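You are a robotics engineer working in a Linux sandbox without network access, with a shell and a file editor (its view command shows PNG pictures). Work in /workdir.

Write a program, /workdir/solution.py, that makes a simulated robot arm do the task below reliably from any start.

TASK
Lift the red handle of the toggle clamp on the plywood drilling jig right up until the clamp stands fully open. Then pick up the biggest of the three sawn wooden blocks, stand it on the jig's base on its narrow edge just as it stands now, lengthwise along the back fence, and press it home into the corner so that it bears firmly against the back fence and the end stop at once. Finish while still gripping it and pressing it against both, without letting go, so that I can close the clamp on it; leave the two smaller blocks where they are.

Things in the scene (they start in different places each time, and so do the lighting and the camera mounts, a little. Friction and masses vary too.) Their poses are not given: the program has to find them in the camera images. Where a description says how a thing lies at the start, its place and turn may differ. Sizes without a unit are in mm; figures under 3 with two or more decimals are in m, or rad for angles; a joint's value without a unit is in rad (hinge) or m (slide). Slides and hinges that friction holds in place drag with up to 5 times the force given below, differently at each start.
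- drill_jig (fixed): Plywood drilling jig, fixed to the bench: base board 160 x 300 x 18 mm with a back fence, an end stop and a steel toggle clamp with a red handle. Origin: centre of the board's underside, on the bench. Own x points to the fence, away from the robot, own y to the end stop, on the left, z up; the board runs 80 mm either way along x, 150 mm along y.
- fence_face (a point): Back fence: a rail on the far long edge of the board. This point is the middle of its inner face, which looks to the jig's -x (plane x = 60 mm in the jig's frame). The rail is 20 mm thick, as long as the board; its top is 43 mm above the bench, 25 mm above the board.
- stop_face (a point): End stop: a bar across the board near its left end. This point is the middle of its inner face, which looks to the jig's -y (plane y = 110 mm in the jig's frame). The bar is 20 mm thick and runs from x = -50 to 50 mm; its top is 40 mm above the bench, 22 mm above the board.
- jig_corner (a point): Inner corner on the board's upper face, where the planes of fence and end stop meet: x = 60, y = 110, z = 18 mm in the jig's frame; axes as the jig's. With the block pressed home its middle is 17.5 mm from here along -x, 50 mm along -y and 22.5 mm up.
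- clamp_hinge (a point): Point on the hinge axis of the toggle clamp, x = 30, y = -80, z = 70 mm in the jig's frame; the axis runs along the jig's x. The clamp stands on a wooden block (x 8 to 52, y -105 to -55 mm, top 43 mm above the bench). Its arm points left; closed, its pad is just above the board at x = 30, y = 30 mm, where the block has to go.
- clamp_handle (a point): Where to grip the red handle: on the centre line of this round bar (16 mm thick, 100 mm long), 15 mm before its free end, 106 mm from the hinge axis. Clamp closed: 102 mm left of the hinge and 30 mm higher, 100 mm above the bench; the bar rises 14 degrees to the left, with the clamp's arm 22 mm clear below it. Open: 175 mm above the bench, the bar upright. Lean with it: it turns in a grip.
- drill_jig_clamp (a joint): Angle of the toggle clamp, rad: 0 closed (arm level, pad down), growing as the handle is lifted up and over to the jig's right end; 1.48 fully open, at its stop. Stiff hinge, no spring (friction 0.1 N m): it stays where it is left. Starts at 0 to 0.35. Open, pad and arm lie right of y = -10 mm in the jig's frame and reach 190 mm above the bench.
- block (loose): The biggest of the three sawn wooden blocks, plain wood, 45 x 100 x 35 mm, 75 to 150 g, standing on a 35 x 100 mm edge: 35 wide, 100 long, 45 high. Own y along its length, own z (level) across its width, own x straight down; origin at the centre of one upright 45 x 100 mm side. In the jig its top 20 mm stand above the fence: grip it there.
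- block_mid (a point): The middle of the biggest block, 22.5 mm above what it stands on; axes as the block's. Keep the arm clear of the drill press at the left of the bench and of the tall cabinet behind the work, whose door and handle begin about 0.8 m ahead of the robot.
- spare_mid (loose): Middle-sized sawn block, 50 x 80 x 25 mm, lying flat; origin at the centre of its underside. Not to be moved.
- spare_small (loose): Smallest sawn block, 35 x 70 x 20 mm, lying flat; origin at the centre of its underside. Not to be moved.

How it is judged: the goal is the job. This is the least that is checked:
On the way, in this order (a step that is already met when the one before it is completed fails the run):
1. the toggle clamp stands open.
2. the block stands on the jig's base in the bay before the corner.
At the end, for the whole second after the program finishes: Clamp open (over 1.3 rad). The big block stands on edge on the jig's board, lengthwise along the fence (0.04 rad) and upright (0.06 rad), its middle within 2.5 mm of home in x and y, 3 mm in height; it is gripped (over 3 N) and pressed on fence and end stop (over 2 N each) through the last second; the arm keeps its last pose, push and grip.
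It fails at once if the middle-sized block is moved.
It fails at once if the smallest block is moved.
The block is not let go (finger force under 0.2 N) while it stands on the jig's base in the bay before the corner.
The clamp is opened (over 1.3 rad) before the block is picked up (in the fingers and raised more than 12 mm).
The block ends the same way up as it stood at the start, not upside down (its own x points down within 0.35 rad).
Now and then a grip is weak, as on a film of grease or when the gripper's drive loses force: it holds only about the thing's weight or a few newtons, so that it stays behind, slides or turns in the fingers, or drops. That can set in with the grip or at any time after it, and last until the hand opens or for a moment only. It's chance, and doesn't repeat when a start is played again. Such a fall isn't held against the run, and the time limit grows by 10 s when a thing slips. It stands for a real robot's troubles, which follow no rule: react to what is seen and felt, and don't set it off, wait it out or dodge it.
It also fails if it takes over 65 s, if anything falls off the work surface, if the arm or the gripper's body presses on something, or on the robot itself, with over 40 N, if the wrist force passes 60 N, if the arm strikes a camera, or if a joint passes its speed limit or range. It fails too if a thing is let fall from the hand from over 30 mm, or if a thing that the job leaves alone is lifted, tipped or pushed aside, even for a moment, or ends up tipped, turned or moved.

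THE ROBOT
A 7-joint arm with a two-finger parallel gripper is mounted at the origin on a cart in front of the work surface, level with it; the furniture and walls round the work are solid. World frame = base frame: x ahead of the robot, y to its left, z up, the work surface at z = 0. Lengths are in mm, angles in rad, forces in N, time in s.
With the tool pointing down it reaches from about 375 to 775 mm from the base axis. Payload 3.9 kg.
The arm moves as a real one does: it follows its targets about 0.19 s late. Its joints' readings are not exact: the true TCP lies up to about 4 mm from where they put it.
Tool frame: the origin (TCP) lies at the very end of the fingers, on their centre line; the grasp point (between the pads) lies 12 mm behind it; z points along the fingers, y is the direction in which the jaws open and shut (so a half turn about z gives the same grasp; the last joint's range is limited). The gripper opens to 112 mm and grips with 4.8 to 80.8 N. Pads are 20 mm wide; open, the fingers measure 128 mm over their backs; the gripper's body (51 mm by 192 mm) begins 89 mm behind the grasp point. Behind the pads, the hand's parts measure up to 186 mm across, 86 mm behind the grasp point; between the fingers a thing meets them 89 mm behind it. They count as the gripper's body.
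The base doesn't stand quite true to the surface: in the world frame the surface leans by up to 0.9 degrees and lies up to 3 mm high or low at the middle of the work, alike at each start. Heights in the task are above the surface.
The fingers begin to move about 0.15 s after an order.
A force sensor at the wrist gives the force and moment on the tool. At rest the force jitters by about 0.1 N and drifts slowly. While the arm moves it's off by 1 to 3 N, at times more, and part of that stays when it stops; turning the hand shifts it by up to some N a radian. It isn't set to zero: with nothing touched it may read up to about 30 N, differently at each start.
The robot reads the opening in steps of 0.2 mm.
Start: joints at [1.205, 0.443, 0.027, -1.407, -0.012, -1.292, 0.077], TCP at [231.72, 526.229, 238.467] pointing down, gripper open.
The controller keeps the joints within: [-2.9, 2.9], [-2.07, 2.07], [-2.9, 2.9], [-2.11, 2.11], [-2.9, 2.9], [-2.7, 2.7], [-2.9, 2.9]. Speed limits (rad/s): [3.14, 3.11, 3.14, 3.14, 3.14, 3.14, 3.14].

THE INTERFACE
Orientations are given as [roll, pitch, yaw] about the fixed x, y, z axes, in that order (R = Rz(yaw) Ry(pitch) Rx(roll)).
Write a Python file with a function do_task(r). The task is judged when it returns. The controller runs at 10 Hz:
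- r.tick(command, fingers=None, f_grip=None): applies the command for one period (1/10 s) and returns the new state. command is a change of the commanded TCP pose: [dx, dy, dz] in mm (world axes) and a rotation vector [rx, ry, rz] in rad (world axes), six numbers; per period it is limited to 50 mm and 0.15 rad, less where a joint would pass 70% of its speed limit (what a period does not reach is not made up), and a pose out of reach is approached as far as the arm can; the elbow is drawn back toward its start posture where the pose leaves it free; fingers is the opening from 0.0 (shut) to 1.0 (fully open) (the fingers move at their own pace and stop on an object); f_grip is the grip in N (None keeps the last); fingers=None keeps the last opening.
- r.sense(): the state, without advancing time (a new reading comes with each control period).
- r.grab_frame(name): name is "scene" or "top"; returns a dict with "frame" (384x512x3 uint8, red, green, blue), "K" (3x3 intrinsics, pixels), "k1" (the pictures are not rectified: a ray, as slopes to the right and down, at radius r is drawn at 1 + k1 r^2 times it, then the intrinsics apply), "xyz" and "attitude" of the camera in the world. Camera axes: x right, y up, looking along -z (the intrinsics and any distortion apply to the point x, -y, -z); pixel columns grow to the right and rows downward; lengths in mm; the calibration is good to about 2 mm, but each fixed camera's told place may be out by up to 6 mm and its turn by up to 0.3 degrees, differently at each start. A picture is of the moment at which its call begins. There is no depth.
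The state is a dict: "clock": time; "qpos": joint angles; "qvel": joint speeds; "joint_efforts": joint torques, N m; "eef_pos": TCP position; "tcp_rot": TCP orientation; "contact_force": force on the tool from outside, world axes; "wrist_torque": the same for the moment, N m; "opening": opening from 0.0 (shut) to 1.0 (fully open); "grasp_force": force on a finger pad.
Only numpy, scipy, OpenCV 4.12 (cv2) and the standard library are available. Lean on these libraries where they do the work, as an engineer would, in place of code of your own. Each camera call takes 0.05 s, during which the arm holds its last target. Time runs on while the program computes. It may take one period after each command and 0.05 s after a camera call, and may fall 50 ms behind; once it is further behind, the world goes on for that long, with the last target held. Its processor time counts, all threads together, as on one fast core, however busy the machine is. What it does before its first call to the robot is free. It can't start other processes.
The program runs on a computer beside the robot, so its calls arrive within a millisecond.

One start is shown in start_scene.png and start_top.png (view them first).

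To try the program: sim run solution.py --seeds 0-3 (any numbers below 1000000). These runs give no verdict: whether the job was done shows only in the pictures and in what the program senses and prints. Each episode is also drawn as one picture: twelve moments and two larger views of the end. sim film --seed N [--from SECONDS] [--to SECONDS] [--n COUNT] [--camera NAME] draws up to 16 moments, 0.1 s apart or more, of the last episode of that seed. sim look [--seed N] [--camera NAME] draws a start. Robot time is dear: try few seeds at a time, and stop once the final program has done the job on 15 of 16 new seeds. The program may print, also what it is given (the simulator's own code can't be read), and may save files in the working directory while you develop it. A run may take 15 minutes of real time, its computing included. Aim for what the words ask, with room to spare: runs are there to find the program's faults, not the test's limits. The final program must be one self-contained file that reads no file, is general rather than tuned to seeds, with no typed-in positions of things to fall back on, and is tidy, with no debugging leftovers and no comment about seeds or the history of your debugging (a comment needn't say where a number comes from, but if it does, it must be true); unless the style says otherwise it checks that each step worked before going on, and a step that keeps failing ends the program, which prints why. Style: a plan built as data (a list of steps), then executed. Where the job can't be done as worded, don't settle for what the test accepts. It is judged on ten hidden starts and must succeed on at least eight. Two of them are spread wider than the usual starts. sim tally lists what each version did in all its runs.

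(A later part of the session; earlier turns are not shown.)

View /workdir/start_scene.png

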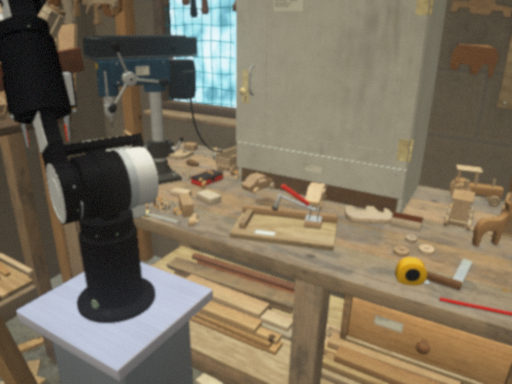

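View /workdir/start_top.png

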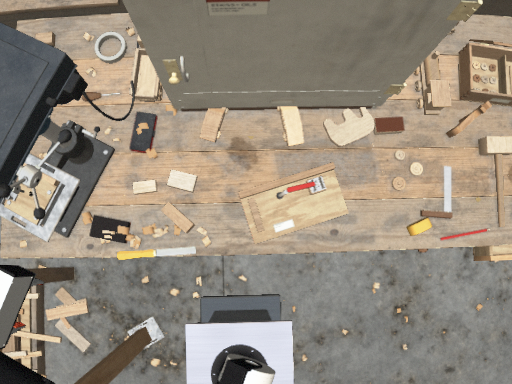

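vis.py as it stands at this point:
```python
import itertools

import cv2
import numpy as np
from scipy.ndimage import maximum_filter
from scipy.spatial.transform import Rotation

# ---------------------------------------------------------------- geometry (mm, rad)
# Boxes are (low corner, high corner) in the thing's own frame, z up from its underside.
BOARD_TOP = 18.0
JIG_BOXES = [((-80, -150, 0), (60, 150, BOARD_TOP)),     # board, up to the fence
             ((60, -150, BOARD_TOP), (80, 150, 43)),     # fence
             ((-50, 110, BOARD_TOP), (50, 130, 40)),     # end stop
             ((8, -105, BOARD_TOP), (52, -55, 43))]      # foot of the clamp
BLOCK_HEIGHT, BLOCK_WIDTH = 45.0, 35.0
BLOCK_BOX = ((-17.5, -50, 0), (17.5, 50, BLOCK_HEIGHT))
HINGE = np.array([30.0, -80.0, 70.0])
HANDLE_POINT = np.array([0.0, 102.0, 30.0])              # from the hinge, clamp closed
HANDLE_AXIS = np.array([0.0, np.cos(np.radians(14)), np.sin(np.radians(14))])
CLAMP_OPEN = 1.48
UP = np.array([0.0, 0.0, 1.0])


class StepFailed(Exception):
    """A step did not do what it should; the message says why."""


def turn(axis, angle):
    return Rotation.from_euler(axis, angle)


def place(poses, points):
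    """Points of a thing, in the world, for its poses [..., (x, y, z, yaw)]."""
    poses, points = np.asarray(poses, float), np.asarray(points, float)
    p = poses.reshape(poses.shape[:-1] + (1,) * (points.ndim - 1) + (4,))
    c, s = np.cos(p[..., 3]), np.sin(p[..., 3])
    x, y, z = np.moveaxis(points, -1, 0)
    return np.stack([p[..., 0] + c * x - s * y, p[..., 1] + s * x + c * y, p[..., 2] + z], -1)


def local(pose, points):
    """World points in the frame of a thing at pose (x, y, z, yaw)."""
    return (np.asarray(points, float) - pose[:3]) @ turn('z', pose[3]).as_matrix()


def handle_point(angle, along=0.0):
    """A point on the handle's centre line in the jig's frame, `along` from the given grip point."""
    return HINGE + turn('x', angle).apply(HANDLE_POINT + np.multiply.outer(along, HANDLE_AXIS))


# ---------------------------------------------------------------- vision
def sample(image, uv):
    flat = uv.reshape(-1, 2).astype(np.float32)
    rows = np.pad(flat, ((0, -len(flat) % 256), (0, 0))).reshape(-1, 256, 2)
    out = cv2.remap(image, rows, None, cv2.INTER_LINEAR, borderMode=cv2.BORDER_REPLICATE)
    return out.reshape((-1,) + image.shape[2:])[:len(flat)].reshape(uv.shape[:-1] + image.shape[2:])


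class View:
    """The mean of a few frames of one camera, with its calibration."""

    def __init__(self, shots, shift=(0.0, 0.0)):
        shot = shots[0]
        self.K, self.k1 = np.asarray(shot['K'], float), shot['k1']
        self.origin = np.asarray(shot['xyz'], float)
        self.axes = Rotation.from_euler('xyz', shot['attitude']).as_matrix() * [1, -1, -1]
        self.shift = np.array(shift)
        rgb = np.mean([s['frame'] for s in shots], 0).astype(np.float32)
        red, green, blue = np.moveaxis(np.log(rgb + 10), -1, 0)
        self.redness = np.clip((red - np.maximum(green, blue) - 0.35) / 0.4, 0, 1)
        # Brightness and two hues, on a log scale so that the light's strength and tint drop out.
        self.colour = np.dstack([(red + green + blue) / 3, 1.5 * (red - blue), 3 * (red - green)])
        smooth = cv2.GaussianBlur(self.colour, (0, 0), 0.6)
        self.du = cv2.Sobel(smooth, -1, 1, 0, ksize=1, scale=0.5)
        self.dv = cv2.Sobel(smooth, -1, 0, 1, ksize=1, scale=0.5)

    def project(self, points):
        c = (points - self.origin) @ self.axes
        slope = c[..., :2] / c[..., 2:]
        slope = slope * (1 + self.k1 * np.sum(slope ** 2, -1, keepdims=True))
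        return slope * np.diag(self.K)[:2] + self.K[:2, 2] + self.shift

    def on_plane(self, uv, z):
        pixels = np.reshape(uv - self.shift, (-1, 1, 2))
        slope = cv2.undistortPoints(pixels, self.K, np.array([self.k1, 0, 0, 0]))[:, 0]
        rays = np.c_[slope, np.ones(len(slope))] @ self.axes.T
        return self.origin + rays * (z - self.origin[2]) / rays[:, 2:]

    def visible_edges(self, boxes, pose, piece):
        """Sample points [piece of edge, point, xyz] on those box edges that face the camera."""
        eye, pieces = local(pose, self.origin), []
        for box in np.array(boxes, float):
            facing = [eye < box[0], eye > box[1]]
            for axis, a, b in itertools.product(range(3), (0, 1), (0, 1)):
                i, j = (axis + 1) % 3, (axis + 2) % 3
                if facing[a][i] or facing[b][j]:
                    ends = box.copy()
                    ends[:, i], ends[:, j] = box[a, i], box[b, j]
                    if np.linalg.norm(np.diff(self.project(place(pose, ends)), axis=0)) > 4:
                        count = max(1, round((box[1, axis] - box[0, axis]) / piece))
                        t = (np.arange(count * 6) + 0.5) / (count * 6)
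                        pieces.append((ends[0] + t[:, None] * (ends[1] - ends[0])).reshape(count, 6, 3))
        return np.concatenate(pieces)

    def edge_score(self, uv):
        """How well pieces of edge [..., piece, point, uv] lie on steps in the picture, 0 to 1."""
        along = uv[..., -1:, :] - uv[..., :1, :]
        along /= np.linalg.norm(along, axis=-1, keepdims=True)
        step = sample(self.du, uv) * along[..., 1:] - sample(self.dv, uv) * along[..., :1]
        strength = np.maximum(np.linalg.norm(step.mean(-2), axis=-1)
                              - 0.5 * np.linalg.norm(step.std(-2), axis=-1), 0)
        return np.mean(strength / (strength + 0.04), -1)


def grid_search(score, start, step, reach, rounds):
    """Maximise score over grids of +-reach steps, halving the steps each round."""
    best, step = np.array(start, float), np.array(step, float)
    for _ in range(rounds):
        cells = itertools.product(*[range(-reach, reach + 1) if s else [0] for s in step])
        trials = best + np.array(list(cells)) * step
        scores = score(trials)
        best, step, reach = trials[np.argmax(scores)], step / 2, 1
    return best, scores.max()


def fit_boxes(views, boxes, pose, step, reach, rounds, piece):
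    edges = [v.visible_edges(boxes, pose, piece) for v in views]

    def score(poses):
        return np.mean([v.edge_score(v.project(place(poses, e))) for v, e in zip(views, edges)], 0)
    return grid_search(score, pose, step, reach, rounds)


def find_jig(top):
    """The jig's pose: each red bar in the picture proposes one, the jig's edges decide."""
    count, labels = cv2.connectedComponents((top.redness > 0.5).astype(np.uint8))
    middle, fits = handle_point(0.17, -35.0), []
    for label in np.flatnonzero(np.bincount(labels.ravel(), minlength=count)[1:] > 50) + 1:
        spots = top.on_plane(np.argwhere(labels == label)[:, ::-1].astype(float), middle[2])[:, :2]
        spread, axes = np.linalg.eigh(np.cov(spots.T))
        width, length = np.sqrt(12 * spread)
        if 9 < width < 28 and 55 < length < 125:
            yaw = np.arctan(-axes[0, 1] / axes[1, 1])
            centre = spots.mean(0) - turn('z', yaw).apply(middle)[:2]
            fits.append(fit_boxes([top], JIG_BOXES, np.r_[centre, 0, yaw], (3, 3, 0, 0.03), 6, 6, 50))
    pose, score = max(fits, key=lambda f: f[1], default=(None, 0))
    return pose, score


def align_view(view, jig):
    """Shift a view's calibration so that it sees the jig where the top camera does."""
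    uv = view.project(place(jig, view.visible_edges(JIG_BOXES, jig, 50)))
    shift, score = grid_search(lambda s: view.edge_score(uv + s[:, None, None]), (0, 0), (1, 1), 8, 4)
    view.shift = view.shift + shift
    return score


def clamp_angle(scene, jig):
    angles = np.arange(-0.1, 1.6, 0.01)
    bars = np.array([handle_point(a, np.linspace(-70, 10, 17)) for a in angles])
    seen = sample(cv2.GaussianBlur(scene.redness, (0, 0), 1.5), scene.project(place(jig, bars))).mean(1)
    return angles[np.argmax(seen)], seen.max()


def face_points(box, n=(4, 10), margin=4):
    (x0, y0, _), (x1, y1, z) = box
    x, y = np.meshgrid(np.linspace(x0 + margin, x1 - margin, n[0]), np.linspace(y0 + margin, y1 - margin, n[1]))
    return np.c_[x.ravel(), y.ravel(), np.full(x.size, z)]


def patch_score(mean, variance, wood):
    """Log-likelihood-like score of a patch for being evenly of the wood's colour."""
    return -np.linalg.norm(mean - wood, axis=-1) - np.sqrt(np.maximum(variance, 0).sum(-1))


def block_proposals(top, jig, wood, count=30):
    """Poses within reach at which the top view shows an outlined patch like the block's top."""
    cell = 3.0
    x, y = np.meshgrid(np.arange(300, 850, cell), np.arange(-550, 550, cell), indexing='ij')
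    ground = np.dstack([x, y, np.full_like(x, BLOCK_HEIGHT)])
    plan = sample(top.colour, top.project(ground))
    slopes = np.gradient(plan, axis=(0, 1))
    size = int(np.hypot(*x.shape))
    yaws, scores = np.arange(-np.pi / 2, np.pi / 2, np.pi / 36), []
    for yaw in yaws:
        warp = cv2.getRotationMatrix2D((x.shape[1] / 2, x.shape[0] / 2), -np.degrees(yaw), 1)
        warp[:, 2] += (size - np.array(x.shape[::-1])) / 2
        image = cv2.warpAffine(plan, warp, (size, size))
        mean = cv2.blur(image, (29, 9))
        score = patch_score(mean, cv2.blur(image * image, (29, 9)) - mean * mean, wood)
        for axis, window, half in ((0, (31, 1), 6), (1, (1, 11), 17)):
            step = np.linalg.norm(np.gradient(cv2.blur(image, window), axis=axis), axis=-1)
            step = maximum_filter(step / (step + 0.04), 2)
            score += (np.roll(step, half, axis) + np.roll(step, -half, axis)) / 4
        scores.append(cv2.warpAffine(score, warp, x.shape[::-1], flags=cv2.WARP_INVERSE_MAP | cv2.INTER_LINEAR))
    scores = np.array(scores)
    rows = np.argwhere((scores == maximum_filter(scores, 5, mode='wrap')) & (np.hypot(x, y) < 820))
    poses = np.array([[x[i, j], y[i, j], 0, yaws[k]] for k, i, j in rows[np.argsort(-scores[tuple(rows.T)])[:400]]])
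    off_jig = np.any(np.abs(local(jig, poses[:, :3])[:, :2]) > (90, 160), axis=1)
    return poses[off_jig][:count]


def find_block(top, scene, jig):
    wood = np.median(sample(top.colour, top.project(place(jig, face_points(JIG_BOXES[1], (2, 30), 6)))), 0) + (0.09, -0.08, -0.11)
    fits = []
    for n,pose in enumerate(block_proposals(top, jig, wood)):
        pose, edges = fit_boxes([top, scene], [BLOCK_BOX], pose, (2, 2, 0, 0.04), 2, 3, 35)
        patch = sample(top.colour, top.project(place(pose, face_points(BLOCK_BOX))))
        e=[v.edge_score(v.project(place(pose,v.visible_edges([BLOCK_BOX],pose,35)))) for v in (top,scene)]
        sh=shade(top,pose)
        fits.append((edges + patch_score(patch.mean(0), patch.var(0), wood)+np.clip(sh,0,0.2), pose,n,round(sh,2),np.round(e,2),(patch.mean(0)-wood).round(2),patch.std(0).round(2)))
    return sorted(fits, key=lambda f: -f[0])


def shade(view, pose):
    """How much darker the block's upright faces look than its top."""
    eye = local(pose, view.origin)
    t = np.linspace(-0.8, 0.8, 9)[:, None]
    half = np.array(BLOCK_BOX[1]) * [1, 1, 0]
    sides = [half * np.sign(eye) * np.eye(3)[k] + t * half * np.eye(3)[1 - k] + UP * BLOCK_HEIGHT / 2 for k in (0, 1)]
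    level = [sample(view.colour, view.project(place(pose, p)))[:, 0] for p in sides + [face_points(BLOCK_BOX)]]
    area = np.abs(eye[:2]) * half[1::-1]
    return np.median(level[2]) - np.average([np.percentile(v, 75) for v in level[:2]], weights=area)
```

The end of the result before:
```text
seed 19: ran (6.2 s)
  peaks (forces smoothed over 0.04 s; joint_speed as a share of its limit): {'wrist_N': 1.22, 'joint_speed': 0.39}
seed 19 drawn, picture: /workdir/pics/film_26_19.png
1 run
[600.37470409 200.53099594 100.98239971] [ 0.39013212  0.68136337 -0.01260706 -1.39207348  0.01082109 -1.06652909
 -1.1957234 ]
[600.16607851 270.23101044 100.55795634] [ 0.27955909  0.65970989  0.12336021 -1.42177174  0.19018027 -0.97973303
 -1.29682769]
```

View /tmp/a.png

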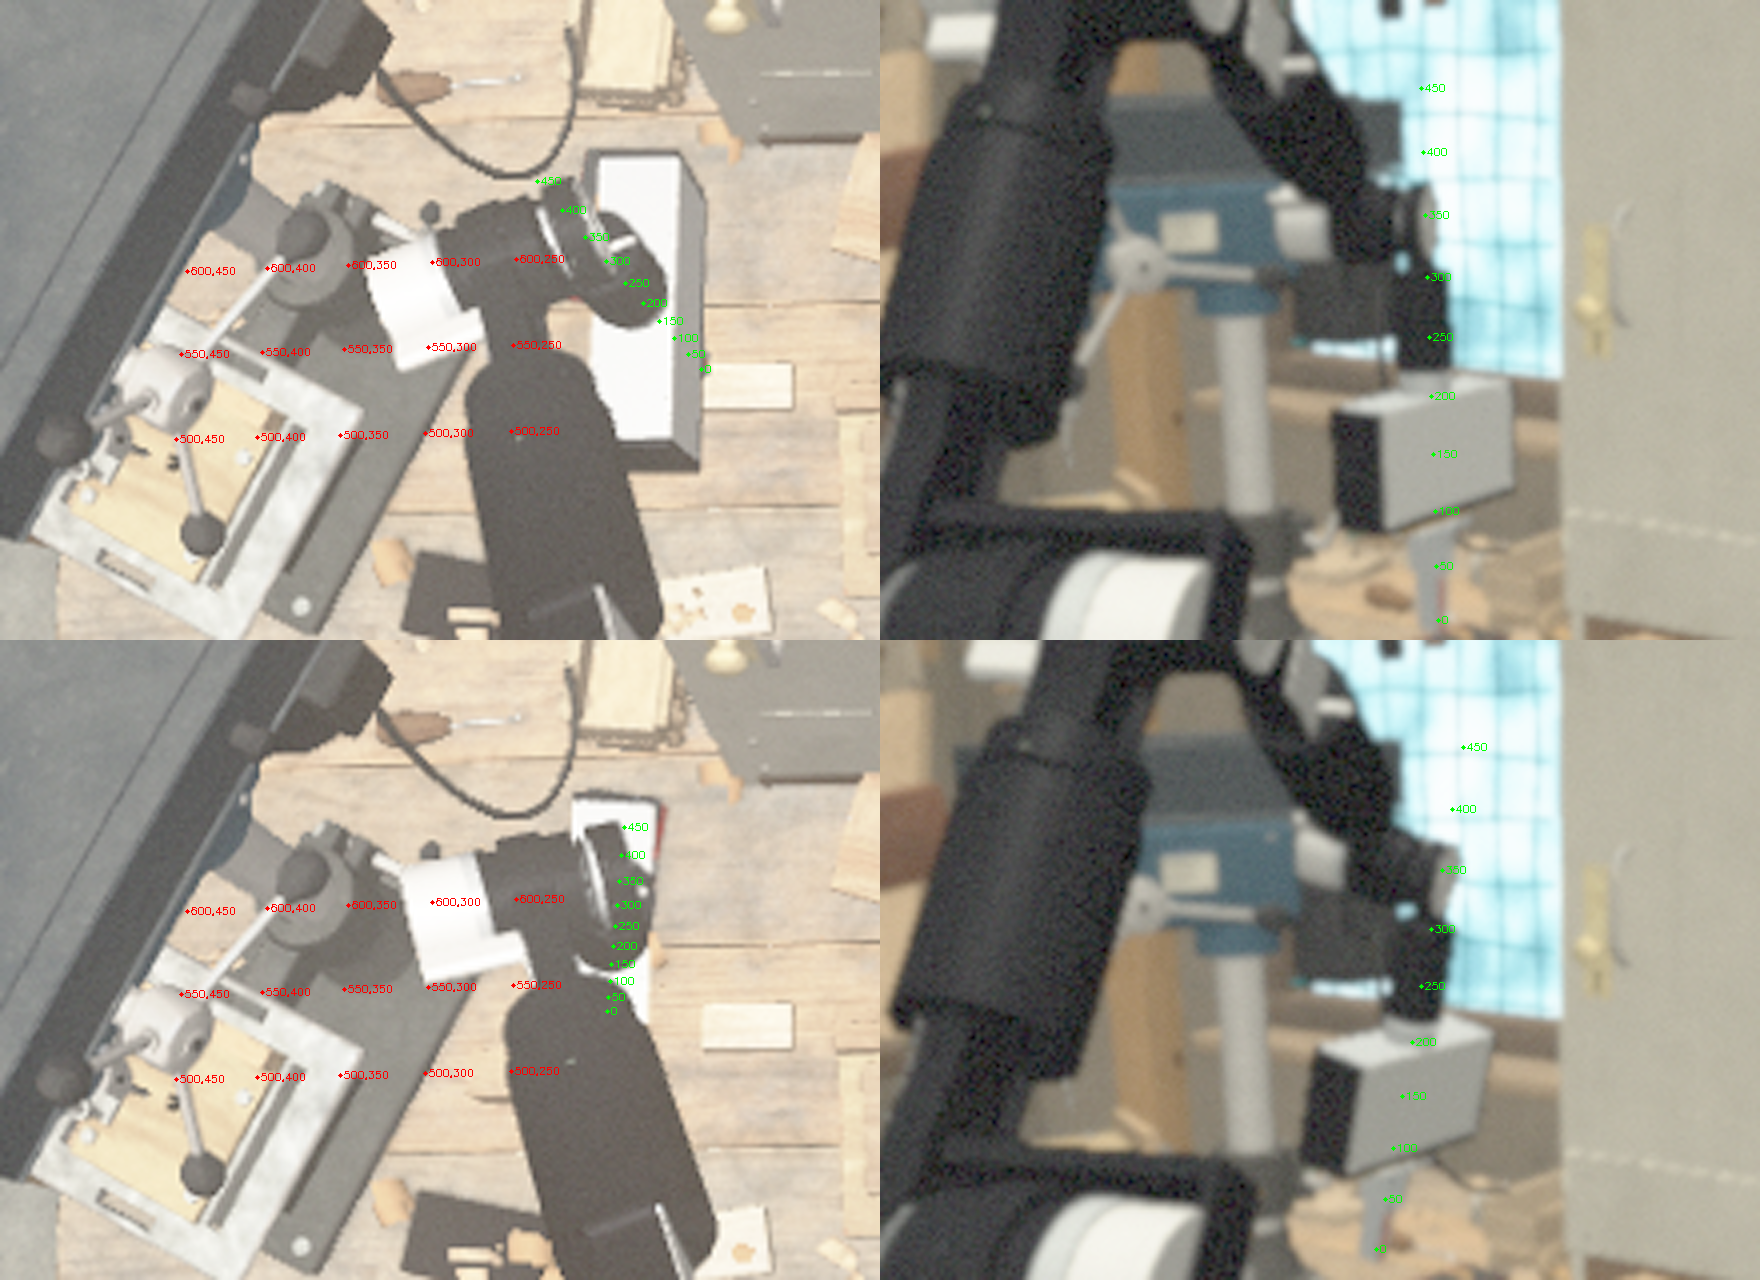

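```bash
cd /workdir; cat > solution.py <<'E'
"""Open the jig's toggle clamp, then stand the big block in the jig's corner and hold it there.

The cameras give the poses of jig, handle and block to some millimetres; the rest is found by touch.
The job is the list PLAN near the end of this file. Units: mm, rad, N; one tick is 0.1 s.
"""
import itertools
from collections import Counter, namedtuple

import cv2
import numpy as np
from scipy.ndimage import maximum_filter
from scipy.spatial.transform import Rotation

# ---------------------------------------------------------------- the things
# A pose is (x, y, z, yaw). A box is (low corner, high corner) in its thing's frame, with z up.
UP = np.array([0.0, 0.0, 1.0])
BOARD_TOP = 18.0
JIG_BOXES = [((-80, -150, 0), (60, 150, BOARD_TOP)),     # board, as far as the fence
             ((60, -150, BOARD_TOP), (80, 150, 43)),     # fence
             ((-50, 110, BOARD_TOP), (50, 130, 40)),     # end stop
             ((8, -105, BOARD_TOP), (52, -55, 43))]      # foot of the clamp
HINGE = np.array([30.0, -80.0, 70.0])
HANDLE_POINT = np.array([0.0, 102.0, 30.0])              # from the hinge, clamp closed
HANDLE_AXIS = np.array([0.0, np.cos(np.radians(14)), np.sin(np.radians(14))])
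HANDLE_WIDTH = 16.0
CLAMP_OPEN = 1.48
BLOCK_WIDTH, BLOCK_HEIGHT = 35.0, 45.0
BLOCK_BOX = ((-17.5, -50, 0), (17.5, 50, BLOCK_HEIGHT))
BLOCK_TINT = (0.09, -0.08, -0.11)                        # the block's colour less the fence's
HOME = np.array([42.5, 60.0])                            # middle of the block in the corner
SET_DOWN = HOME - (10, 12)                               # ... when it first meets the board
OUT_OF_BAY = np.array([-61.0, 48.0])                     # ... on the board's front edge

# ---------------------------------------------------------------- the robot and its room
JAW_SPAN, PAD_WIDTH = 112.0, 20.0
HAND_DOWN = Rotation.from_euler('xyz', [np.pi, 0, np.pi / 2])   # jaws along x
WRIST_BEHIND_TCP, WRIST_OVERHANG, WRIST_RADIUS = 350.0, 125.0, 35.0
TWIST_LIMIT = 2.6                                        # kept for the last joint
DRILL_SIDE, DRILL_LIMIT = np.array([0.53, 0.85]), 635.0  # the wrist keeps DRILL_SIDE . (x, y) under this
CABINET_LIMIT = 800.0

# ---------------------------------------------------------------- the method
OVER_CLAMP = 235.0      # fingertip height that clears the open clamp
OVER_BLOCKS = 115.0     # fingertip height at which the hand's body clears it
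CARRY_HEIGHT = 60.0     # of the block's underside
GRIP_DEPTH = 16.0       # fingertips below the block's top: 4 mm above the fence and the spare blocks
HANDLE_GRIP, BLOCK_GRIP, LIGHT_GRIP = 16.0, 60.0, 8.0
PRESS = np.array([14.0, 14.0, -2.0])                     # on fence, end stop and board
YIELD = np.array([0.06, 0.12, 0.04])                     # mm a tick for each N of error, jig's axes


class StepFailed(Exception):
    """A step did not do what it should; the message says why."""


def require(condition, why):
    if not condition:
        raise StepFailed(why)


def turn(axis, angle):
    return Rotation.from_euler(axis, angle)


def place(poses, points):
    """Where a thing's own points lie in the world, for one pose or an array of poses."""
    poses, points = np.asarray(poses, float), np.asarray(points, float)
    p = poses.reshape(poses.shape[:-1] + (1,) * (points.ndim - 1) + (4,))
    c, s = np.cos(p[..., 3]), np.sin(p[..., 3])
    x, y, z = np.moveaxis(points, -1, 0)
    return np.stack([p[..., 0] + c * x - s * y, p[..., 1] + s * x + c * y, p[..., 2] + z], -1)


def local(pose, points):
    """World points in the frame of a thing."""
    return (np.asarray(points, float) - pose[:3]) @ turn('z', pose[3]).as_matrix()


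def bearing(point):
    return np.arctan2(point[1], point[0])


def handle_point(angle, along):
    """A point of the handle's centre line in the jig's frame, `along` outward of HANDLE_POINT."""
    return HINGE + turn('x', angle).apply(HANDLE_POINT + np.multiply.outer(along, HANDLE_AXIS))


def over_board(jig, points):
    return np.all(np.abs(local(jig, points)[..., :2]) < (80, 150), axis=-1)


# ================================================================ vision
def sample(image, uv):
    """The image's values at an array of pixel positions."""
    flat = uv.reshape(-1, 2).astype(np.float32)
    rows = np.pad(flat, ((0, -len(flat) % 256), (0, 0))).reshape(-1, 256, 2)
    out = cv2.remap(image, rows, None, cv2.INTER_LINEAR, borderMode=cv2.BORDER_REPLICATE)
    return out.reshape((-1,) + image.shape[2:])[:len(flat)].reshape(uv.shape[:-1] + image.shape[2:])


class View:
    """The mean of a few frames from one camera, with its calibration."""

    def __init__(self, shots, shift=(0.0, 0.0)):
        shot = shots[0]
        self.K, self.k1 = np.asarray(shot['K'], float), shot['k1']
        self.origin = np.asarray(shot['xyz'], float)
        self.axes = Rotation.from_euler('xyz', shot['attitude']).as_matrix() * [1, -1, -1]
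        self.shift = np.array(shift)
        rgb = np.mean([s['frame'] for s in shots], 0).astype(np.float32)
        red, green, blue = np.moveaxis(np.log(rgb + 10), -1, 0)
        self.redness = np.clip((red - np.maximum(green, blue) - 0.35) / 0.4, 0, 1)
        # Brightness and two hues on a log scale: differences hardly depend on the light.
        self.colour = np.dstack([(red + green + blue) / 3, 1.5 * (red - blue), 3 * (red - green)])
        smooth = cv2.GaussianBlur(self.colour, (0, 0), 0.6)
        self.du = cv2.Sobel(smooth, -1, 1, 0, ksize=1, scale=0.5)
        self.dv = cv2.Sobel(smooth, -1, 0, 1, ksize=1, scale=0.5)

    def project(self, points):
        c = (points - self.origin) @ self.axes
        slope = c[..., :2] / c[..., 2:]
        slope = slope * (1 + self.k1 * np.sum(slope ** 2, -1, keepdims=True))
        return slope * np.diag(self.K)[:2] + self.K[:2, 2] + self.shift

    def on_plane(self, uv, z):
        pixels = np.reshape(uv - self.shift, (-1, 1, 2))
        slope = cv2.undistortPoints(pixels, self.K, np.array([self.k1, 0, 0, 0]))[:, 0]
        rays = np.c_[slope, np.ones(len(slope))] @ self.axes.T
        return self.origin + rays * (z - self.origin[2]) / rays[:, 2:]

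    def colour_at(self, pose, points):
        return sample(self.colour, self.project(place(pose, points)))

    def visible_edges(self, boxes, pose, piece_length):
        """Points [piece, point, xyz] along those edges of the boxes that face the camera."""
        eye, pieces = local(pose, self.origin), []
        for box in np.array(boxes, float):
            facing = [eye < box[0], eye > box[1]]
            for axis, a, b in itertools.product(range(3), (0, 1), (0, 1)):
                i, j = (axis + 1) % 3, (axis + 2) % 3
                if not (facing[a][i] or facing[b][j]):
                    continue
                ends = box.copy()
                ends[:, i], ends[:, j] = box[a, i], box[b, j]
                if np.linalg.norm(np.diff(self.project(place(pose, ends)), axis=0)) > 4:
                    count = max(1, round((box[1, axis] - box[0, axis]) / piece_length))
                    t = (np.arange(count * 6).reshape(count, 6, 1) + 0.5) / (count * 6)
                    pieces.append(ends[0] + t * (ends[1] - ends[0]))
        return np.concatenate(pieces)

    def edge_score(self, uv):
        """How well pieces of edge [..., piece, point, uv] lie on steps of colour, from 0 to 1."""
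        along = uv[..., -1:, :] - uv[..., :1, :]
        along /= np.linalg.norm(along, axis=-1, keepdims=True)
        step = sample(self.du, uv) * along[..., 1:] - sample(self.dv, uv) * along[..., :1]
        strength = np.linalg.norm(step.mean(-2), axis=-1) - 0.5 * np.linalg.norm(step.std(-2), axis=-1)
        return saturate(np.maximum(strength, 0)).mean(-1)


def saturate(step):
    """Let a faint edge count nearly as much as a strong one."""
    return step / (step + 0.04)


def grid_search(score, start, step, reach, rounds):
    """Maximise score on a grid of +-reach steps, then on ever finer grids about the best."""
    best, step = np.array(start, float), np.array(step, float)
    for _ in range(rounds):
        cells = itertools.product(*[range(-reach, reach + 1) if s else [0] for s in step])
        trials = best + np.array(list(cells)) * step
        scores = score(trials)
        best, step, reach = trials[np.argmax(scores)], step / 2, 1
    return best, scores.max()


def fit_boxes(views, boxes, pose, piece_length, **grid):
    """The pose nearby at which the boxes' edges fit the views best, and its score."""
    edges = [view.visible_edges(boxes, pose, piece_length) for view in views]

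    def score(poses):
        return np.mean([v.edge_score(v.project(place(poses, e))) for v, e in zip(views, edges)], 0)
    return grid_search(score, pose, **grid)


def top_face(box, counts, margin):
    (x0, y0, _), (x1, y1, z) = box
    x, y = np.meshgrid(np.linspace(x0 + margin, x1 - margin, counts[0]),
                       np.linspace(y0 + margin, y1 - margin, counts[1]))
    return np.c_[x.ravel(), y.ravel(), np.full(x.size, z)]


def find_jig(top):
    """The jig's pose: each red bar in the top view proposes one, and the jig's edges decide."""
    _, labels = cv2.connectedComponents((top.redness > 0.5).astype(np.uint8))
    middle, fits = handle_point(0.17, -35.0), []
    for label in np.flatnonzero(np.bincount(labels.ravel())[1:] > 50) + 1:
        spots = top.on_plane(np.argwhere(labels == label)[:, ::-1].astype(float), middle[2])[:, :2]
        spread, axes = np.linalg.eigh(np.cov(spots.T))
        width, length = np.sqrt(12 * np.abs(spread))
        if 9 < width < 28 and 55 < length < 125:
            yaw = (bearing(axes[:, 1]) % np.pi) - np.pi / 2
            guess = np.r_[spots.mean(0) - turn('z', yaw).apply(middle)[:2], 0, yaw]
            fits.append(fit_boxes([top], JIG_BOXES, guess, 50, step=(3, 3, 0, 0.03), reach=6, rounds=6))
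    pose, score = max(fits, key=lambda fit: fit[1], default=(None, 0))
    require(score > 0.48, 'the jig is not to be seen')
    return pose


def align_view(view, jig):
    """Shift a view's calibration so that it sees the jig where the top camera does."""
    uv = view.project(place(jig, view.visible_edges(JIG_BOXES, jig, 50)))
    shift, score = grid_search(lambda s: view.edge_score(uv + s[:, None, None]), (0, 0), (1, 1), 8, 4)
    require(score > 0.4, 'the two cameras disagree about the jig')
    view.shift = view.shift + shift


def find_clamp_angle(scene, jig):
    angles = np.arange(-0.1, 1.6, 0.01)
    bars = np.array([handle_point(angle, np.linspace(-70, 10, 17)) for angle in angles])
    seen = sample(cv2.GaussianBlur(scene.redness, (0, 0), 1.5), scene.project(place(jig, bars))).mean(1)
    require(seen.max() > 0.35, 'the red handle is not to be seen')
    return np.clip(angles[np.argmax(seen)], 0, CLAMP_OPEN)


def patch_score(mean, variance, wood):
    """0 for a patch that is evenly of the wood's colour, less for any other."""
    return -np.linalg.norm(mean - wood, axis=-1) - np.sqrt(np.maximum(variance, 0).sum(-1))


def shade_score(top, pose):
    """How much darker the block's upright faces look than its top, up to a limit."""
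    eye, half = local(pose, top.origin), np.array(BLOCK_BOX[1])
    t = np.linspace(-0.8, 0.8, 9)[:, None]
    sides = [half * (np.sign(eye) * np.eye(3)[k] + t * np.eye(3)[1 - k] + UP / 2) for k in (0, 1)]
    levels = [np.percentile(top.colour_at(pose, side)[:, 0], 75) for side in sides]
    lit = np.median(top.colour_at(pose, top_face(BLOCK_BOX, (4, 10), 4))[:, 0])
    return np.clip(lit - np.average(levels, weights=np.abs(eye[:2]) * half[1::-1]), 0, 0.2)


def block_proposals(top, jig, wood, region):
    """Poses in a region, best first, at which the top view shows a patch like the block's top."""
    cell = 3.0
    x, y = np.meshgrid(*[np.arange(low, high, cell) for low, high in region], indexing='ij')
    ground = np.dstack([x, y, np.zeros_like(x)])
    on_jig = over_board(jig, ground)
    ground[on_jig, 2] = BOARD_TOP
    plan = sample(top.colour, top.project(ground + UP * BLOCK_HEIGHT))
    size = int(np.hypot(*x.shape))
    yaws, scores = np.arange(-np.pi / 2, np.pi / 2, np.pi / 36), []
    for yaw in yaws:
        # Turned so that the block's top would be an upright rectangle of 34 x 12 cells.
        warp = cv2.getRotationMatrix2D((x.shape[1] / 2, x.shape[0] / 2), -np.degrees(yaw), 1)
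        warp[:, 2] += (size - np.array(x.shape[::-1])) / 2
        image = cv2.warpAffine(plan, warp, (size, size))
        mean = cv2.blur(image, (29, 9))
        score = patch_score(mean, cv2.blur(image * image, (29, 9)) - mean * mean, wood)
        for axis, window, half in ((0, (31, 1), 6), (1, (1, 11), 17)):
            step = np.linalg.norm(np.gradient(cv2.blur(image, window), axis=axis), axis=-1)
            step = maximum_filter(saturate(step), 2)
            score += (np.roll(step, half, axis) + np.roll(step, -half, axis)) / 4
        scores.append(cv2.warpAffine(score, warp, x.shape[::-1], flags=cv2.WARP_INVERSE_MAP | cv2.INTER_LINEAR))
    scores = np.array(scores)
    free = np.hypot(x, y) < 820
    spot = local(jig, ground)[..., :2]
    for low, high in np.array(JIG_BOXES[1:])[..., :2]:
        free &= np.any((spot < low - 10) | (spot > high + 10), axis=-1)
    k, i, j = np.nonzero((scores == maximum_filter(scores, 5, mode='wrap')) & free)
    return np.c_[ground[i, j], yaws[k]][np.argsort(-scores[k, i, j])]


def find_block(top, scene, jig, wood, near=None):
    """The standing block's pose: anywhere on the bench or, once it has been handled, near a point."""
    if near is None:
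        proposals = block_proposals(top, jig, wood, [(300, 850), (-550, 550)])
        proposals = proposals[proposals[:, 2] == 0]
    else:
        proposals = block_proposals(top, jig, wood, [(c - 170, c + 170) for c in near[:2]])
    fits = []
    for guess in proposals[:24]:
        pose, edges = fit_boxes([top, scene], [BLOCK_BOX], guess, 35, step=(2, 2, 0, 0.04), reach=2, rounds=3)
        patch = top.colour_at(pose, top_face(BLOCK_BOX, (4, 10), 4))
        fits.append((pose, edges + patch_score(patch.mean(0), patch.var(0), wood) + shade_score(top, pose)))
    pose, score = max(fits, key=lambda fit: fit[1], default=(None, 0))
    require(score > 0.45, 'the big block is not to be seen standing')
    return pose


# ================================================================ the arm
def attitude(yaw, lean):
    """The hand with its jaws along yaw's x, leaned about them so that the wrist goes to yaw's -y."""
    return turn('z', yaw) * turn('x', lean) * HAND_DOWN


def behind_tcp(tcp, yaw, lean, distance):
    return tcp - attitude(yaw, lean).apply(UP) * distance


def overtwist(tcp, yaw, lean):
    """By how much a pose would turn the last joint beyond TWIST_LIMIT."""
    twist = bearing(behind_tcp(tcp, yaw, lean, WRIST_BEHIND_TCP)) - yaw - np.pi / 2
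    return max(0.0, abs(twist) - TWIST_LIMIT)


def clearance(tcp, yaw, lean):
    """Room left by the wrist and the hand's body toward the drill press and the cabinet."""
    wrist = behind_tcp(tcp, yaw, lean, WRIST_BEHIND_TCP)
    overhang = place(np.r_[wrist, bearing(wrist)], (WRIST_RADIUS, WRIST_OVERHANG, 0))
    body = max(behind_tcp(tcp, yaw, lean, h)[0] for h in (100, 210)) + 96 * abs(np.cos(yaw)) + 26 * abs(np.sin(yaw))
    return min(DRILL_LIMIT - DRILL_SIDE @ overhang[:2], CABINET_LIMIT - max(body, wrist[0] + 50))


class Arm:
    """Keeps the commanded pose (pos, yaw, lean) and moves it."""

    def __init__(self, robot):
        self.robot, self.state = robot, robot.sense()
        self.pos, self.lean = self.tcp, 0.0
        self.yaw = self.state['tcp_rot'][2] - np.pi / 2
        self.rotation = Rotation.from_euler('xyz', self.state['tcp_rot'])
        self.force_zero = np.zeros(3)
        self.tare()

    @property
    def tcp(self):
        return np.array(self.state['eef_pos'], float)

    @property
    def force(self):
        """The force with which the hand pushes, since the last tare."""
        return self.force_zero - self.state['contact_force']

    @property
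    def gap(self):
        return self.state['opening'] * JAW_SPAN

    def holds(self, width):
        return abs(self.gap - width) < 4

    def tick(self, pos=None, yaw=None, lean=None, gap=None, grip=None):
        pos = self.pos if pos is None else np.array(pos, float)
        self.yaw = self.yaw if yaw is None else yaw
        self.lean = self.lean if lean is None else lean
        rotation = attitude(self.yaw, self.lean)
        command = np.r_[pos - self.pos, (rotation * self.rotation.inv()).as_rotvec()]
        self.state = self.robot.tick(command, fingers=None if gap is None else gap / JAW_SPAN, f_grip=grip)
        self.pos, self.rotation = pos, rotation

    def wait(self, ticks, **fingers):
        for _ in range(ticks):
            self.tick(**fingers)

    def tare(self):
        readings = [self.state['contact_force']]
        for _ in range(2):
            self.tick()
            readings.append(self.state['contact_force'])
        self.force_zero = np.mean(readings, 0)

    def move(self, pos, yaw=None, lean=None, speed=400.0, watch=None, **fingers):
        """A straight move with smooth ends; watch() may break it off by raising StepFailed."""
        start = np.r_[self.pos, self.yaw, self.lean]
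        change = np.r_[pos, self.yaw if yaw is None else yaw, self.lean if lean is None else lean] - start
        seconds = 1.5 * max(np.linalg.norm(change[:3]) / speed, np.linalg.norm(change[3:]) / 1.4)
        for t in np.linspace(0, 1, int(10 * seconds) + 4)[1:]:
            pose = start + t * t * (3 - 2 * t) * change
            self.tick(pose[:3], pose[3], pose[4], **fingers)
            require(np.linalg.norm(self.force) < 35, 'the hand ran into something')
            if watch:
                watch()

    def settle(self):
        """Wait until the free hand has come to rest at its target."""
        for count in range(15):
            before = self.tcp
            self.tick()
            if count > 1 and np.linalg.norm(self.tcp - before) < 0.6 and np.linalg.norm(self.tcp - self.pos) < 2:
                return
        if np.linalg.norm(self.tcp - self.pos) > 4:
            self.pos, self.rotation = self.tcp, Rotation.from_euler('xyz', self.state['tcp_rot'])
            raise StepFailed('the arm does not reach its target')

    def rise_to(self, height, **options):
        if self.pos[2] < height:
            self.move(np.r_[self.pos[:2], height], **options)

    def feel_down(self, lowest, force=3.0):
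        """Lower the hand gently until it pushes on something; the height of that, or None."""
        while self.pos[2] > lowest:
            self.tick(self.pos - UP)
            if -self.force[2] > force:
                return self.tcp[2]
        return None


# ================================================================ the steps
Hold = namedtuple('Hold', 'pick_yaw lean place_yaw')


class Job:
    """What is known of the scene, and the steps of the work. Each step checks its own result."""

    def __init__(self, robot):
        self.robot, self.arm = robot, Arm(robot)
        self.jig = self.block = self.clamp_angle = self.wood = self.hold = None   # as seen
        self.scene_shift = (0.0, 0.0)
        self.offset = np.zeros(3)     # where the arm feels things less where the cameras see them
        self.block_top = None         # fingertip height at which the block's top is felt

    def view(self, camera):
        shots = [self.robot.grab_frame(camera) for _ in range(2)]
        return View(shots, self.scene_shift if camera == 'scene' else (0.0, 0.0))

    def on_jig(self, point):
        """A point of the jig's frame as a target for the arm."""
        return place(self.jig, point) + self.offset

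    def in_jig(self, target):
        return local(self.jig, target - self.offset)

    @property
    def jig_axes(self):
        return turn('z', self.jig[3]).as_matrix()

    @property
    def tip_drop(self):
        """How far a leaning fingertip's corner lies below the TCP."""
        return PAD_WIDTH / 2 * abs(np.sin(self.hold.lean))

    @property
    def grip_height(self):
        """Of the TCP above the gripped block's underside."""
        return BLOCK_HEIGHT - GRIP_DEPTH + self.tip_drop

    def watch_block(self):
        require(self.arm.holds(BLOCK_WIDTH), 'the block slipped out of the fingers')

    def watch_carry(self):
        self.watch_block()
        require(np.linalg.norm(self.arm.force) < 15, 'the block caught on something')

    # ------------------------------------------------------------ looking
    def survey(self):
        top, scene = self.view('top'), self.view('scene')
        self.jig = find_jig(top)
        align_view(scene, self.jig)
        self.scene_shift = scene.shift
        self.clamp_angle = find_clamp_angle(scene, self.jig)
        self.wood = np.median(top.colour_at(self.jig, top_face(JIG_BOXES[1], (2, 30), 6)), 0) + BLOCK_TINT
        self.block = find_block(top, scene, self.jig, self.wood)

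    # ------------------------------------------------------------ the clamp
    def handle_pose(self, angle):
        """TCP and lean for holding the handle; the hand leans with it, and it turns in the pads for the rest."""
        lean = 0.3 * (angle - 0.9)
        tcp = self.on_jig(handle_point(angle, -8.0)) + 8 * attitude(self.jig[3], lean).apply(UP)
        return tcp, lean

    def handle_yaw(self):
        """Jaws along the hinge, whichever way round suits the last joint."""
        ends = [self.handle_pose(angle) for angle in (self.clamp_angle, CLAMP_OPEN)]
        return min((self.jig[3], self.jig[3] - np.pi), key=lambda yaw: abs(yaw - self.arm.yaw)
                   + 100 * max(overtwist(tcp, yaw, 0) for tcp, _ in ends))

    def grip_handle(self):
        arm, yaw = self.arm, self.handle_yaw()
        tcp, lean = self.handle_pose(self.clamp_angle)
        signed_lean = lean * np.cos(yaw - self.jig[3])
        above = behind_tcp(tcp, yaw, signed_lean, (OVER_CLAMP - tcp[2]) / np.cos(lean))
        arm.move(above, yaw, signed_lean, speed=480, gap=56, grip=10)
        arm.move(tcp, speed=250)
        arm.settle()
        arm.tare()
        across = self.jig_axes[:, 0]
        for gap in np.r_[np.arange(44, 8, -4), np.zeros(5)]:
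            arm.tick(arm.pos - across * np.clip(0.1 * arm.force @ across, -2, 2), gap=gap)
        require(arm.holds(HANDLE_WIDTH), 'the fingers missed the handle')
        self.offset = self.offset + across * ((arm.tcp - tcp) @ across)

    def swing_handle(self):
        """Follow the handle's arc, giving way across it, until the clamp is felt at its stop."""
        arm, across = self.arm, self.jig_axes[:, 0]
        side = np.cos(arm.yaw - self.jig[3])
        give = arm.pos - self.handle_pose(self.clamp_angle)[0]
        angle = self.clamp_angle
        while angle < CLAMP_OPEN + 0.25:
            angle += 0.035 if angle < CLAMP_OPEN - 0.05 else 0.015
            outward = self.jig_axes @ (handle_point(angle, 0.0) - HINGE)
            outward /= np.linalg.norm(outward)
            for axis in (across, outward):
                give -= axis * np.clip(0.05 * arm.force @ axis, -1, 1)
            tcp, lean = self.handle_pose(angle)
            arm.tick(tcp + give, lean=lean * side, grip=HANDLE_GRIP)
            require(arm.holds(HANDLE_WIDTH), 'the handle slipped out of the fingers')
            require(np.linalg.norm(arm.force) < 35, 'the handle jams')
            if angle > CLAMP_OPEN and arm.force @ np.cross(across, outward) > 12:
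                break

    def leave_handle(self):
        """Let go, draw back, and see where the handle stands."""
        arm = self.arm
        arm.wait(3, gap=56)
        arm.move(behind_tcp(arm.pos, arm.yaw, arm.lean, max(0.0, OVER_CLAMP - arm.pos[2])), speed=300)
        arm.wait(1)
        self.clamp_angle = find_clamp_angle(self.view('scene'), self.jig)

    def check_clamp(self):
        require(self.clamp_angle > CLAMP_OPEN - 0.07, f'the clamp stands at only {self.clamp_angle:.2f} rad')

    # ------------------------------------------------------------ taking the block
    def feel_height(self, point):
        """Touch down with shut fingers on a surface expected at a point; the TCP's height there."""
        arm = self.arm
        arm.move(point + UP * 11, speed=350)
        arm.settle()
        arm.tare()
        height = arm.feel_down(point[2] - 10)
        require(height is not None, 'nothing is felt at the expected height')
        arm.tick(arm.pos + UP * 4)
        arm.tick(arm.pos + UP * 3)
        return height

    def feel_board(self):
        spot = self.on_jig(np.r_[HOME - (25, 0), BOARD_TOP])
        self.arm.rise_to(OVER_CLAMP)
        self.arm.move(np.r_[spot[:2], OVER_CLAMP], lean=0, gap=0, grip=20)
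        self.offset = self.offset + UP * (self.feel_height(spot) - spot[2])

    def choose_hold(self):
        """Lean as little as keeps the arm clear, and turn the hand as little as the last joint allows.

        At the jig the hand must not lean toward the open clamp, so a leaning hand turns the block end for end.
        """
        spot, yaw = self.block[:3] + self.offset, self.block[3]
        lean = max(np.linspace(-0.5, 0.5, 51), key=lambda a: min(clearance(spot, yaw, a), 15) - 30 * abs(a))
        require(clearance(spot, yaw, lean) > -15, 'the block is too near the drill press or the cabinet')
        home = self.on_jig(np.r_[HOME, 0])
        holds = [Hold(yaw + i * np.pi, lean * (-1) ** i, self.jig[3] + j * np.pi)
                 for i, j in itertools.product((-2, -1, 0, 1), (-1, 0)) if lean * (-1) ** (i + j) < 0.07]
        self.hold = min(holds, key=lambda h: abs(h.pick_yaw - self.arm.yaw) + 2 * abs(h.place_yaw - h.pick_yaw)
                        + 100 * (overtwist(spot, h.pick_yaw, h.lean) + overtwist(home, h.place_yaw, h.lean)))

    def feel_block(self):
        arm = self.arm
        top = self.block[:3] + self.offset + UP * (BLOCK_HEIGHT + self.tip_drop)
        arm.rise_to(OVER_BLOCKS)
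        arm.move(np.r_[top[:2], arm.pos[2]], self.hold.pick_yaw, self.hold.lean, gap=0, grip=20)
        self.block_top = self.feel_height(top)
        require(self.block_top > top[2] - 7, 'the block is too low to be standing on its edge')

    def grip_block(self):
        arm = self.arm
        arm.wait(6, gap=64)
        arm.move(np.r_[arm.pos[:2], self.block_top - GRIP_DEPTH], speed=60)
        arm.settle()
        arm.tare()
        require(arm.tcp[2] < self.block_top - GRIP_DEPTH + 3, 'the fingers do not pass beside the block')
        for gap in np.arange(54, 24, -5):
            arm.tick(gap=gap, grip=LIGHT_GRIP)
        arm.wait(4, gap=0, grip=BLOCK_GRIP)
        require(arm.holds(BLOCK_WIDTH), f'the fingers closed to {arm.gap:.0f} mm, not on the block')
        require(arm.state['grasp_force'] > BLOCK_GRIP / 2, 'the grip is weak')

    def lift_block(self):
        arm = self.arm
        in_front_of_corner = self.block[2] > 0 and 30 < local(self.jig, self.block[:3])[1] < 66
        lift = 12.0 if in_front_of_corner else CARRY_HEIGHT - self.block[2]
        arm.move(arm.pos + UP * lift, speed=100, watch=self.watch_block)
        arm.tare()
        self.watch_block()

    # ------------------------------------------------------------ seating the block
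    def carry_block(self):
        spot = self.on_jig(np.r_[SET_DOWN, 0])
        self.arm.move(np.r_[spot[:2], self.arm.pos[2]], self.hold.place_yaw, speed=300, watch=self.watch_carry)

    def set_block_down(self):
        """Lower it onto the board. If it has crept down or turned in the fingers, press it level again."""
        arm = self.arm
        level = self.on_jig((0, 0, BOARD_TOP))[2] + self.grip_height
        arm.wait(3)
        arm.tare()
        while arm.pos[2] > level + 7 and -arm.force[2] < 6:
            arm.tick(arm.pos - UP * min(3.5, arm.pos[2] - level - 6))
            self.watch_block()
        height = arm.feel_down(level - 5)
        self.watch_block()
        require(height is not None, 'the block gives way in the fingers')
        if height > level + 2.5:
            arm.wait(2, grip=LIGHT_GRIP)
            while arm.tcp[2] > level + 1:
                require(-arm.force[2] < 35, 'the block does not come down onto the board')
                arm.tick(arm.pos - UP)
            arm.wait(2, grip=BLOCK_GRIP)

    def push(self, force, slide=(0, 0, 0)):
        """One tick of steering toward a force in the jig's axes, or of sliding along those given a speed."""
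        arm = self.arm
        step = np.clip(YIELD * (force - arm.force @ self.jig_axes), -1, 1)
        arm.tick(arm.pos + self.jig_axes @ np.where(slide, slide, step))
        self.watch_block()
        require(arm.state['grasp_force'] > LIGHT_GRIP, 'the grip has gone weak')
        return arm.force @ self.jig_axes, self.in_jig(arm.tcp)[:2] - HOME

    def slide_to_fence(self):
        for _ in range(40):
            force, beyond = self.push((0, 0, PRESS[2]), slide=(1, 0, 0))
            require(beyond[0] < 8, 'the fence is not felt')
            if force[0] > 7 and beyond[0] > -5:
                return
            require(force[0] < 25, 'the block sticks short of the fence')
        raise StepFailed('the block does not reach the fence')

    def slide_to_stop(self):
        for _ in range(50):
            force, beyond = self.push((5, 0, PRESS[2]), slide=(0, 1.3, 0))
            require(beyond[1] < 18, 'the fingers slide along the block')
            if force[1] > PRESS[1] - 2:
                return
        raise StepFailed('the block does not reach the end stop')

    def press_home(self):
        """Build up both pushes, then see that they last with the arm's target held still."""
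        arm, steady = self.arm, 0
        for _ in range(40):
            force, beyond = self.push(PRESS)
            require(beyond[1] < 22, 'the fingers slide along the block')
            steady = steady + 1 if np.all(np.abs(force - PRESS) < 2) else 0
            if steady == 4:
                break
        before = arm.tcp
        arm.wait(10)
        self.watch_block()
        force, beyond = arm.force @ self.jig_axes, self.in_jig(arm.tcp)[:2] - HOME
        require(np.all(force[:2] > 0.7 * PRESS[:2]) and np.linalg.norm(arm.tcp - before) < 1, 'the push does not hold')
        require(abs(beyond[0]) < 6 and beyond[1] > -12, 'the block has stopped short of the corner')
        require(arm.state['grasp_force'] > LIGHT_GRIP, 'the grip has gone weak')

    # ------------------------------------------------------------ after a mishap
    def put_block_aside(self):
        """Stand a block that is still held where it may be let go, which is never in the bay."""
        arm = self.arm
        arm.wait(3)
        if arm.holds(BLOCK_WIDTH) and over_board(self.jig, arm.tcp - self.offset) and self.in_jig(arm.tcp)[1] < 90:
            arm.tick(arm.tcp)
            arm.move(np.r_[self.on_jig(np.r_[OUT_OF_BAY, 0])[:2], arm.pos[2] + 1], speed=120)
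            lowest = self.on_jig((0, 0, BOARD_TOP))[2] + self.grip_height
        elif arm.holds(BLOCK_WIDTH):
            arm.move(np.r_[(self.block[:3] + self.offset)[:2], arm.pos[2]], self.hold.pick_yaw, speed=200)
            lowest = self.block_top - GRIP_DEPTH
        while arm.holds(BLOCK_WIDTH) and arm.pos[2] > lowest and -arm.force[2] < 10:
            arm.tick(arm.pos - UP * min(3.0, arm.pos[2] - lowest + 0.1))
        arm.wait(2)
        arm.wait(4, gap=max(64.0, arm.gap))

    def look_for_block(self, near):
        """Swing the arm out of the cameras' way, to the right, and find the block anew."""
        arm = self.arm
        arm.rise_to(OVER_CLAMP)
        aside = bearing(near) - 0.65
        yaw = arm.yaw + aside - bearing(arm.pos)
        arm.move(place((0, 0, OVER_CLAMP, aside), (470, 0, 0)), yaw, 0, speed=480, gap=0)
        self.block = find_block(self.view('top'), self.view('scene'), self.jig, self.wood, near)

    def recover_block(self):
        lost_at = None if self.arm.holds(BLOCK_WIDTH) else self.arm.tcp
        self.put_block_aside()
        self.look_for_block(self.arm.tcp if lost_at is None else lost_at)


# ================================================================ the plan
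# If a step fails, its remedy is carried out and the plan goes on from the step `resume`.
Step = namedtuple('Step', 'action remedy resume')
PLAN = [
    Step(Job.survey, None, Job.survey),
    Step(Job.grip_handle, Job.leave_handle, Job.grip_handle),
    Step(Job.swing_handle, Job.leave_handle, Job.check_clamp),
    Step(Job.leave_handle, None, Job.leave_handle),
    Step(Job.check_clamp, None, Job.grip_handle),
    Step(Job.feel_board, None, Job.feel_board),
    Step(Job.choose_hold, None, Job.choose_hold),
    Step(Job.feel_block, Job.recover_block, Job.choose_hold),
    Step(Job.grip_block, Job.recover_block, Job.choose_hold),
    Step(Job.lift_block, Job.recover_block, Job.choose_hold),
    Step(Job.carry_block, Job.recover_block, Job.choose_hold),
    Step(Job.set_block_down, Job.recover_block, Job.choose_hold),
    Step(Job.slide_to_fence, Job.recover_block, Job.choose_hold),
    Step(Job.slide_to_stop, Job.recover_block, Job.choose_hold),
    Step(Job.press_home, Job.recover_block, Job.choose_hold),
]
MAX_FAILURES = 3   # of any one step


def do_task(r):
    job, failures, index = Job(r), Counter(), 0
    actions = [step.action for step in PLAN]
    while index < len(PLAN):
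        step = PLAN[index]
        name = step.action.__name__
        try:
            step.action(job)
            index += 1
        except StepFailed as why:
            failures[name] += 1
            print(f'{name} failed: {why}')
            try:
                require(failures[name] < MAX_FAILURES, f'{name} keeps failing')
                if step.remedy:
                    step.remedy(job)
            except StepFailed as reason:
                print(f'Giving up: {reason}')
                return
            index = actions.index(step.resume)
    print('Done: the clamp is open and the block is held against the fence and the end stop.')
E
cat > dev_tail.py <<'E'

import pickle, hashlib, sys
_do_task=do_task; _Job=Job; _J=[]
_oi=Job.__init__
def _ni(self,r): _J.append(self); _oi(self,r)
Job.__init__=_ni
class Spy:
    def __init__(s,r): s.r=r; s.log=[]; s.last=None; s.marks=[]
    def sense(s): return s.r.sense()
    def grab_frame(s,n): return s.r.grab_frame(n)
    def tick(s,c,fingers=None,f_grip=None):
        f=sys._getframe(); tag='?'
        while f:
            if f.f_code.co_name=='do_task' and f.f_globals is globals() and 'actions' in f.f_locals: break
            tag=f.f_code.co_name; f=f.f_back
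        c,fingers,f_grip=inject(s,tag,c,fingers,f_grip)
        st=s.r.tick(c,fingers=fingers,f_grip=f_grip)
        a=getattr(_J[0],'arm',None)
        s.log.append(dict(st,tag=tag,cmd=(a.pos if a else st['eef_pos'])+np.array(c[:3]),zero=a.force_zero if a else st['contact_force'],crot=a.rotation.as_euler('xyz') if a else st['tcp_rot']))
        if tag!=s.last: s.marks.append(f"{tag}@{st['clock']:.1f}"); s.last=tag
        return st
def inject(s,tag,c,fi,fg): return c,fi,fg
def do_task(r):
    np.set_printoptions(suppress=True,precision=2)
    s=Spy(r)
    try: _do_task(s)
    finally:
        j=_J[0];a=j.arm
        fs=r.grab_frame('scene');ft=r.grab_frame('top')
        h=hashlib.md5(np.array(ft['xyz']).tobytes()).hexdigest()[:6]
        pickle.dump((s.log,j.jig,j.block,fs,ft,j.scene_shift),open(f'logs/{h}.pkl','wb'))
        Q=np.array([l['qpos'] for l in s.log])
        e=(Rotation.from_euler('xyz',a.state['tcp_rot'])*a.rotation.inv()).as_rotvec()@j.jig_axes
        print('ID',h,'jig',j.jig,'block',j.block,'off',j.offset,'clamp',round(j.clamp_angle,2),'hold',np.array(j.hold))
        print('end',j.in_jig(a.tcp)-np.r_[HOME,BOARD_TOP+j.grip_height],'F',a.force@j.jig_axes,'grip',round(a.state['grasp_force'],1),'roterr mrad',e*1000,'maxq',np.abs(Q).max(0))
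        if len(s.marks)>14: print(' '.join(s.marks))
E
cat > run.sh <<'E'
#!/bin/bash
# run.sh seeds [extra]
cd /workdir; mkdir -p logs; cat solution.py dev_tail.py $2 > dev.py; sim run dev.py --seeds $1 > run.log; grep -v 'drawn' run.log | sed 's/(forces smoothed.*limit)//'
awk '/^seed [0-9]*:/{s=$2; sub(":","",s)} /ID /{system("mv logs/"$2".pkl logs/s"s".pkl")}' run.log
E
chmod +x run.sh
cat > show.py <<'E'
import pickle,sys,numpy as np
from solution import *
np.set_printoptions(suppress=True,precision=1,linewidth=220,floatmode='fixed',sign=' ')
L,jig,blk=pickle.load(open(f'logs/s{sys.argv[1]}.pkl','rb'))[:3];R=turn('z',jig[3]).as_matrix()
t0,t1=float(sys.argv[2]),float(sys.argv[3]);k=int(sys.argv[4]) if len(sys.argv)>4 else 1
T0=None
for s in [s for s in L if t0<=s['clock']<=t1][::k]:
    T0=s['wrist_torque'] if T0 is None else T0
    e=(Rotation.from_euler('xyz',s['tcp_rot'])*Rotation.from_euler('xyz',s['crot']).inv()).as_rotvec()@R
    print(' '.join(f"{s['clock']:.1f} {s['tag'][:9]} {local(jig,s['eef_pos'])} d{(s['cmd']-s['eef_pos'])@R} F{(s['zero']-s['contact_force'])@R} Tz{(s['wrist_torque']-T0)[2]:.2f} o{s['opening']*112:.1f} g{s['grasp_force']:.1f} r{(e*1000).astype(int)}".split()))
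E
./run.sh 0
```

```text
seed 0: ran (36.61 s, 1.41 s of it while the program computed)
  peaks : {'wrist_N': 31.69, 'joint_speed': 0.35}
  printed:
    Done: the clamp is open and the block is held against the fence and the end stop.
    ID 9c3f32 jig [ 520.5  -112.29    0.      0.01] block [535.   170.5    0.     0.15] off [-3.07 -0.02  3.31] clamp 1.48 hold [0.15 0.   0.01]
    end [0.34 2.64 2.7 ] F [14.94 15.38 -3.44] grip 59.2 roterr mrad [-6.49 10.9  -3.66] maxq [1.2  0.64 0.22 1.77 0.15 1.45 2.04]
1 run
```

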